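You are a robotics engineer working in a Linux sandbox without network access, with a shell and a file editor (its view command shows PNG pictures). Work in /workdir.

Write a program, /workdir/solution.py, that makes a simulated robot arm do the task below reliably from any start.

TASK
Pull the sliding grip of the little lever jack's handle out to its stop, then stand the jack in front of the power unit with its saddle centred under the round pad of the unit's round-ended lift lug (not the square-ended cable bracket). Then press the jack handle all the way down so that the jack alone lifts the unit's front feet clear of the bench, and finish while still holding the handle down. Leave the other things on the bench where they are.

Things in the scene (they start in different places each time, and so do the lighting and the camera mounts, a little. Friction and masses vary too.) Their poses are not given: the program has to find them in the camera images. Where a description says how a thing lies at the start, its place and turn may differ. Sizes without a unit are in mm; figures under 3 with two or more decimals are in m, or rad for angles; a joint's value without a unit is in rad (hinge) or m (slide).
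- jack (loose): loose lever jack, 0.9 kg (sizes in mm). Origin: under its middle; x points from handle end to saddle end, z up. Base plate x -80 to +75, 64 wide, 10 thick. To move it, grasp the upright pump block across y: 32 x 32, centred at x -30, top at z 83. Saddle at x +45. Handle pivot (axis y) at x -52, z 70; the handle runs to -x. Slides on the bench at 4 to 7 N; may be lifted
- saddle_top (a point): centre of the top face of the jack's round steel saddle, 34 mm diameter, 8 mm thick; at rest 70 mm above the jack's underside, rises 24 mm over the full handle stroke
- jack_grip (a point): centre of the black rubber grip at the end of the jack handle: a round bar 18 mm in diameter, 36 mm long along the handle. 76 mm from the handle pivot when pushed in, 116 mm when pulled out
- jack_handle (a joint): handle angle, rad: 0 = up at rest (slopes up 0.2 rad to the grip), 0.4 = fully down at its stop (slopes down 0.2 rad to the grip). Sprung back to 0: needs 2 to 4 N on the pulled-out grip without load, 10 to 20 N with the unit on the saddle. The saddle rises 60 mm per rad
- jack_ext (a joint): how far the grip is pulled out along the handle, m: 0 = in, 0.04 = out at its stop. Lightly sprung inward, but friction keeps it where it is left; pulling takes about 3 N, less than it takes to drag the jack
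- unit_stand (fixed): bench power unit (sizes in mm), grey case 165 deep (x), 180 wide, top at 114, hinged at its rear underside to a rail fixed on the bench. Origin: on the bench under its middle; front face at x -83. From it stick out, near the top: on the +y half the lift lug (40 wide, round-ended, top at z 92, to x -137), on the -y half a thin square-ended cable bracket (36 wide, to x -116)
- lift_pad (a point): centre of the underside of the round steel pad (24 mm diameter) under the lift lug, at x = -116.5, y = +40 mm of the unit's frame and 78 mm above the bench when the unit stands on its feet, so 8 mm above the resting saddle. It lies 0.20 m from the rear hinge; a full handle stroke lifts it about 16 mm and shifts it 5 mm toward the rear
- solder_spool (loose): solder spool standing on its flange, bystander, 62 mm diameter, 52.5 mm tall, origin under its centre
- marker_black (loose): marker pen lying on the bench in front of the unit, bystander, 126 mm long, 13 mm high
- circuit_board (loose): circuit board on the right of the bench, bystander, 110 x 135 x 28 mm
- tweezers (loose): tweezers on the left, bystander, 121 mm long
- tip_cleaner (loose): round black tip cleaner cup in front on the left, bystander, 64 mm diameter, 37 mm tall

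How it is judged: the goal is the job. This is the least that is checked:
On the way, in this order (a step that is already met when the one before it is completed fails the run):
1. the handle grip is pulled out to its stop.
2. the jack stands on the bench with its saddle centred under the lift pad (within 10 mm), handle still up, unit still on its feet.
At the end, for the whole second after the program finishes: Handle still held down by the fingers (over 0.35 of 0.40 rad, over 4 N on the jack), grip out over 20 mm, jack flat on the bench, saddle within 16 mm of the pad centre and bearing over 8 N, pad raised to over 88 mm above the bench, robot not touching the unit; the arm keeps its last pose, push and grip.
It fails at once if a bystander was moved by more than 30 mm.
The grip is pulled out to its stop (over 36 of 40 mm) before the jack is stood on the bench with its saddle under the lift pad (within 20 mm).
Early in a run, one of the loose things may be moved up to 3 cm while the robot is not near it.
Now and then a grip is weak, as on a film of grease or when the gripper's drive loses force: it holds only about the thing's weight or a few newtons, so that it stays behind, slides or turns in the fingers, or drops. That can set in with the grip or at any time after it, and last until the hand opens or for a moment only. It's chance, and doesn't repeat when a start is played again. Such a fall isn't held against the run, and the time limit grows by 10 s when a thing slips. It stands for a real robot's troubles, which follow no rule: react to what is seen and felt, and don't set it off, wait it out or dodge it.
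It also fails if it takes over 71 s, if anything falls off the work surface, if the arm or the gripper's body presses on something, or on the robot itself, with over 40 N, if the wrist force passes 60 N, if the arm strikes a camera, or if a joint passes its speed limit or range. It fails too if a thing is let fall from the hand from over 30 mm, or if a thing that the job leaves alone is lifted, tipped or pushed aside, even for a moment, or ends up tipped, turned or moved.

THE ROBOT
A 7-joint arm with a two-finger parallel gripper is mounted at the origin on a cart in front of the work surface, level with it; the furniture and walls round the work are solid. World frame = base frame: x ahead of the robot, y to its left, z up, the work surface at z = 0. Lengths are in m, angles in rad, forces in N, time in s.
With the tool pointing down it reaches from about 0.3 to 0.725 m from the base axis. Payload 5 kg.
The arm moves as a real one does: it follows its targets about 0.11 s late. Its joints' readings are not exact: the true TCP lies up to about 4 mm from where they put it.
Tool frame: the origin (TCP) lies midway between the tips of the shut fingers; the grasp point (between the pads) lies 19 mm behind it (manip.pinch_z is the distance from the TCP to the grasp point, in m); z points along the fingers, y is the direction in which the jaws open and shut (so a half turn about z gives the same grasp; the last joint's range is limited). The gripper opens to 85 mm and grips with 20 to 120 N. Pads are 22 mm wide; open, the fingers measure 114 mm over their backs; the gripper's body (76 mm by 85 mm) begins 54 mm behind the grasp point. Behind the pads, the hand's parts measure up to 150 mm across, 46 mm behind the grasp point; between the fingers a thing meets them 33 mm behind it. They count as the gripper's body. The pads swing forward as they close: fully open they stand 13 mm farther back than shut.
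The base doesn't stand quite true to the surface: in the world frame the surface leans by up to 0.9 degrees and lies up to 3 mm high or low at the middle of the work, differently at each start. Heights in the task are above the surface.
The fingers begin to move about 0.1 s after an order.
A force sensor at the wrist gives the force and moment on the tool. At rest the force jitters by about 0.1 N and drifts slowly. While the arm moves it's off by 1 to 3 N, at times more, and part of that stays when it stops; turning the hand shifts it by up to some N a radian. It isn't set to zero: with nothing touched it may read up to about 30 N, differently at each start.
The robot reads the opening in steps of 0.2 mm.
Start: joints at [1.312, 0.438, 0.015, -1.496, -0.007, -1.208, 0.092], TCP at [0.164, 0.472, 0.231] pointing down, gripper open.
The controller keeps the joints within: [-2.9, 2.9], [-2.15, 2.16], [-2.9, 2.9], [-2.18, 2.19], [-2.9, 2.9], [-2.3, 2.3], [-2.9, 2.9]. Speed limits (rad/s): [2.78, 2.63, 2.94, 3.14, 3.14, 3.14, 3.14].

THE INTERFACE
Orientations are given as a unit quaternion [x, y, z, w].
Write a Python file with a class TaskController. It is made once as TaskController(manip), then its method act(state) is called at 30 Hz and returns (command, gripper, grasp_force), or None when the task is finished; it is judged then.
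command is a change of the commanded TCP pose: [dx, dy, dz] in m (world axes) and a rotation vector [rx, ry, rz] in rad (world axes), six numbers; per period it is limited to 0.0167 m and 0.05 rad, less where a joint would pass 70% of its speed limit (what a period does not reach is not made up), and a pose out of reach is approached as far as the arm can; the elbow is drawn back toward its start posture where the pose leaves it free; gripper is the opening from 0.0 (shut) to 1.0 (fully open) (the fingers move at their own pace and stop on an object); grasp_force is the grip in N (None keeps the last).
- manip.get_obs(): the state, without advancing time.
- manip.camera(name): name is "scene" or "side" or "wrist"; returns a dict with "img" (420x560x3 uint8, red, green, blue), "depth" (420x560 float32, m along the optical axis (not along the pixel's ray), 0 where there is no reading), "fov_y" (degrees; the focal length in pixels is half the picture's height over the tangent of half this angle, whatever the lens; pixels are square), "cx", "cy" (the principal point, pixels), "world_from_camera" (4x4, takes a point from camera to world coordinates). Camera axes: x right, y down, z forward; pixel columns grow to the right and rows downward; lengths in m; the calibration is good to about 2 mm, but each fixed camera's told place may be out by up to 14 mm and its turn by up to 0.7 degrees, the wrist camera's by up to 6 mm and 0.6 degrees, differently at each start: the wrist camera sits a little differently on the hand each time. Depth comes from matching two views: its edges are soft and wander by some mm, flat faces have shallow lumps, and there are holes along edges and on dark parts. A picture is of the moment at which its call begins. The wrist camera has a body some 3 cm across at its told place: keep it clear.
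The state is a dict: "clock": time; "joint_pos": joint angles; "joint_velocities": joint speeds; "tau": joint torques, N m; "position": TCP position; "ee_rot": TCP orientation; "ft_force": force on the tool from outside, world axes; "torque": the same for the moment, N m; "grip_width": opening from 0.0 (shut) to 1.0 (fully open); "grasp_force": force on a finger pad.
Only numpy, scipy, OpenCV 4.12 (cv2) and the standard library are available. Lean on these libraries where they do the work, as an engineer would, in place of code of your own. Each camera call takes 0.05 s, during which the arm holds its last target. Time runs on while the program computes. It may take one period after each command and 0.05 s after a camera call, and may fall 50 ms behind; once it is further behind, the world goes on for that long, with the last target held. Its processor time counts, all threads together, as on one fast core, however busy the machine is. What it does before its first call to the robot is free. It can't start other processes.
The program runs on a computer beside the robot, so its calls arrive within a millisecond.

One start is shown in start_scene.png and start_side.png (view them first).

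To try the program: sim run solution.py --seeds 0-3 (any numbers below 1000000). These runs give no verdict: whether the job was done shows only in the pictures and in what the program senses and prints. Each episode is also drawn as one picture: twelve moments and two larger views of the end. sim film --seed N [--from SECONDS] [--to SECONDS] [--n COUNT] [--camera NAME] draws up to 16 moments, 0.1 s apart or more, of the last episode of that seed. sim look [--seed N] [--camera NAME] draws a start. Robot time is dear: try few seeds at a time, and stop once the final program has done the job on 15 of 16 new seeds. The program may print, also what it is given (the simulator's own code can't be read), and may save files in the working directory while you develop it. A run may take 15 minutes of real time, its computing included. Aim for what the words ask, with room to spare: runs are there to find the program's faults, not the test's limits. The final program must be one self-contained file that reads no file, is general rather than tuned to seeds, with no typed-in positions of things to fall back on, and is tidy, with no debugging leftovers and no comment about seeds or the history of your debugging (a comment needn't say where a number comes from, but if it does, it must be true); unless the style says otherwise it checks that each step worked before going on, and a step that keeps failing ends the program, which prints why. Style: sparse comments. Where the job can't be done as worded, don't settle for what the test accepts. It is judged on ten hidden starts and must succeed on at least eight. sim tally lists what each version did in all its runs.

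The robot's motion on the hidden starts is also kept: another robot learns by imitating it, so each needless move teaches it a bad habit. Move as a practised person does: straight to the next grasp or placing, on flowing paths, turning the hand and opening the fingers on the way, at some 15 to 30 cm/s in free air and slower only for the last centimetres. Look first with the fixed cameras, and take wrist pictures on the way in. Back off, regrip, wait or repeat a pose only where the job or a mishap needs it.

View /workdir/start_scene.png

View /workdir/start_side.png

```bash
cd /workdir; ls -la; sim --help; which sim; python3 -V; nproc; python3 -c "import matplotlib; print(matplotlib.__version__)"
```

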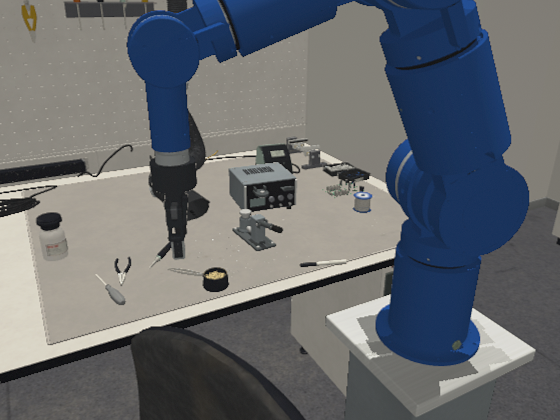

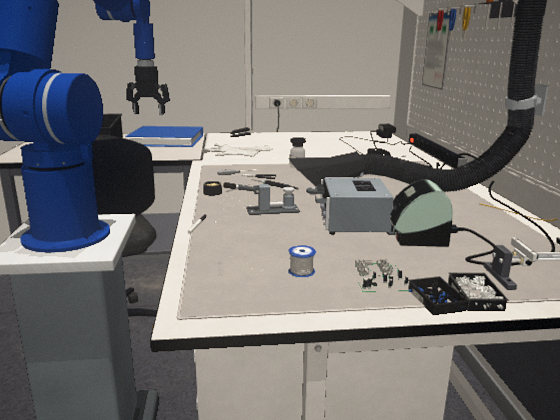

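```text
total 680
drwxr-xr-x  3 agent agent   4096 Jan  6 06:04 .
drwxr-xr-x 23 root  root    4096 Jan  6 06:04 ..
drwxr-xr-x  2 agent agent   4096 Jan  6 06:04 pics
-rw-r--r--  1 agent agent 293151 Jan  1  1970 start_scene.png
-rw-r--r--  1 agent agent 385647 Jan  1  1970 start_side.png
usage: sim [-h] {run,look,film,tally} ...

positional arguments:
  {run,look,film,tally}

options:
  -h, --help            show this help message and exit
/bin/sim
Python 3.13.15
4
Traceback (most recent call last):
  File "<string>", line 1, in <module>
    import matplotlib; print(matplotlib.__version__)
    ^^^^^^^^^^^^^^^^^
ModuleNotFoundError: No module named 'matplotlib'
```

```bash
cd /workdir; for c in run look film tally; do sim $c --help; done; ls pics; python3 -c "import scipy,cv2,numpy;print(scipy.__version__,cv2.__version__,numpy.__version__)"
```

```bash
cd /workdir; for s in 1 2 3; do sim look --seed $s; done; sim look --seed 1 --camera wrist; ls pics
```

```text
usage: sim run [-h] [--seeds SEEDS] [--film] program

positional arguments:
  program

options:
  -h, --help     show this help message and exit
  --seeds SEEDS
  --film
usage: sim look [-h] [--seed SEED] [--camera CAMERA]

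options:
  -h, --help       show this help message and exit
  --seed SEED
  --camera CAMERA
usage: sim film [-h] [--seed SEED] [--from START] [--to STOP] [--n N]
                [--camera CAMERA]

options:
  -h, --help       show this help message and exit
  --seed SEED
  --from START
  --to STOP
  --n N
  --camera CAMERA
usage: sim tally [-h] [program]

positional arguments:
  program

options:
  -h, --help  show this help message and exit
1.16.1 4.12.0 2.3.5
```

```text
picture: /workdir/pics/look_1.png
picture: /workdir/pics/look_2.png
picture: /workdir/pics/look_3.png
picture: /workdir/pics/look_4.png
look_1.png
look_2.png
look_3.png
look_4.png
```

View /workdir/pics/look_1.png

View /workdir/pics/look_2.png

View /workdir/pics/look_3.png

View /workdir/pics/look_4.png

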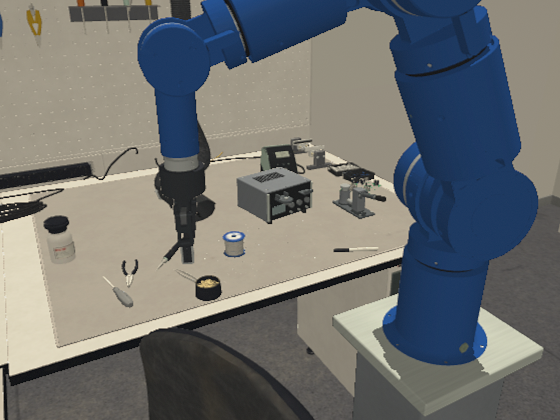

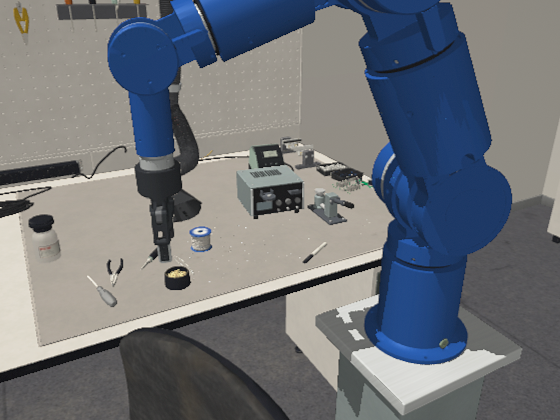

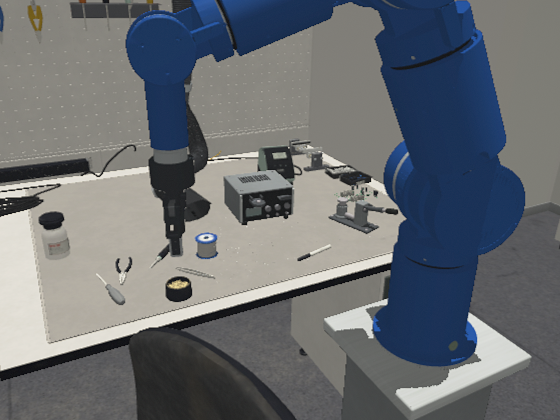

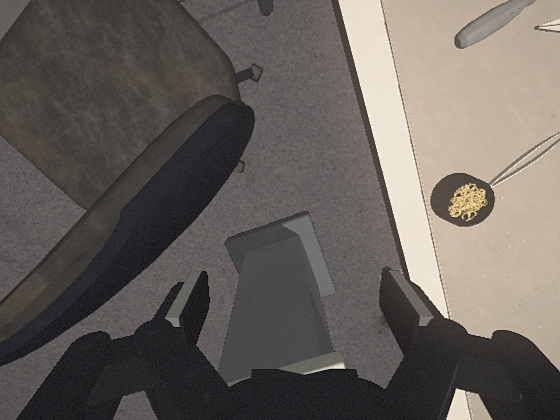

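```bash
cd /workdir; mkdir -p data; cat > probe.py <<'E'
import numpy as np, pickle, os, glob
class TaskController:
    def __init__(s, manip):
        s.m=manip
    def act(s, st):
        d={n:s.m.camera(n) for n in ("scene","side","wrist")}
        d['st']=st
        n=len(glob.glob('/workdir/data/p*.pkl'))
        pickle.dump(d,open(f'/workdir/data/p{n}.pkl','wb'))
        if n==0:
            print(st, s.m.pinch_z, [a for a in dir(s.m) if a[0]!='_'])
            for k in ("scene","side","wrist"): print(k,{a:b for a,b in d[k].items() if a not in('img','depth')})
        return None
E
time sim run probe.py --seeds 0-7; ls data
```

```text
seed 0: ran (1.45 s)
  peaks (forces smoothed over 0.04 s; joint_speed as a share of its limit): {'wrist_N': 0.04, 'joint_speed': 0.0}
seed 1: ran (1.45 s)
  peaks (forces smoothed over 0.04 s; joint_speed as a share of its limit): {'wrist_N': 0.02, 'joint_speed': 0.0}
seed 2: ran (1.45 s)
  peaks (forces smoothed over 0.04 s; joint_speed as a share of its limit): {'wrist_N': 0.03, 'joint_speed': 0.0}
seed 3: ran (1.45 s)
  peaks (forces smoothed over 0.04 s; joint_speed as a share of its limit): {'wrist_N': 0.02, 'joint_speed': 0.0}
  printed:
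    {'clock': 0.0, 'joint_pos': array([ 1.31229609,  0.4381433 ,  0.01507305, -1.4968082 , -0.00669131,
           -1.20799778,  0.09170989]), 'joint_velocities': array([ 1.87104507e-04,  8.00477831e-04, -3.77394867e-04, -9.20488321e-04,
            2.63087919e-05, -9.85506474e-04, -1.55020953e-04]), 'tau': array([ 8.03943470e-01, -5.23396001e+01, -3.14362425e+00,  1.88437136e+01,
           -1.04967787e+00, -2.75541658e-02,  6.56262951e-03]), 'position': array([0.16364848, 0.47206007, 0.23077262]), 'ee_rot': array([ 8.14725223e-01,  5.79846859e-01, -5.41276459e-04,  3.71414372e-04]), 'ft_force': array([ 4.96866093, -0.06852708,  0.36918399]), 'torque': array([-6.60968686e-05, -6.76731234e-02, -3.88181809e-02]), 'grasp_force': 0.0, 'grip_width': 0.999344262295082} 0.0187 ['MotionError', 'camera', 'get_obs', 'pinch_z']
    scene {'fov_y': 45.75099023793799, 'cx': 285.8608277465959, 'cy': 206.76153783868432, 'world_from_camera': array([[-0.46476906, -0.3493571 ,  0.81359655, -0.63317517],
           [-0.88533086,  0.16947477, -0.43297526,  0.68183972],
           [ 0.01337889, -0.92153563, -0.38806325,  0.65742378],
           [ 0.        ,  0.        ,  0.        ,  1.        ]])}
    side {'fov_y': 46.78258276071668, 'cx': 277.758712957675, 'cy': 201.7962616519032, 'world_from_camera': array([[ 0.99003233, -0.00168565,  0.14083022,  0.38472579],
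           [-0.13371972, -0.32516976,  0.93615365, -1.21422642],
           [ 0.0442157 , -0.94565416, -0.32215398,  0.48621107],
           [ 0.        ,  0.        ,  0.        ,  1.        ]])}
    wrist {'fov_y': 70.59918174115322, 'cx': 280.7651994152405, 'cy': 208.3337759555914, 'world_from_camera': array([[ 9.44781095e-01, -3.10985592e-01, -1.03327852e-01,
             1.81165064e-01],
           [-3.27702121e-01, -8.96639043e-01, -2.97741072e-01,
             5.50891421e-01],
           [-5.46029730e-05,  3.15160892e-01, -9.49038255e-01,
             3.73223646e-01],
           [ 0.00000000e+00,  0.00000000e+00,  0.00000000e+00,
             1.00000000e+00]])}
seed 4: ran (1.45 s)
  peaks (forces smoothed over 0.04 s; joint_speed as a share of its limit): {'wrist_N': 0.04, 'joint_speed': 0.0}
seed 5: ran (1.45 s)
  peaks (forces smoothed over 0.04 s; joint_speed as a share of its limit): {'wrist_N': 0.04, 'joint_speed': 0.0}
seed 6: ran (1.45 s)
  peaks (forces smoothed over 0.04 s; joint_speed as a share of its limit): {'wrist_N': 0.04, 'joint_speed': 0.0}
seed 7: ran (1.45 s)
  peaks (forces smoothed over 0.04 s; joint_speed as a share of its limit): {'wrist_N': 0.03, 'joint_speed': 0.0}
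8 run
p0.pkl
p1.pkl
p2.pkl
p3.pkl
p4.pkl
p5.pkl
p6.pkl
p7.pkl

real	0m9.279s
user	0m0.024s
sys	0m0.008s
```

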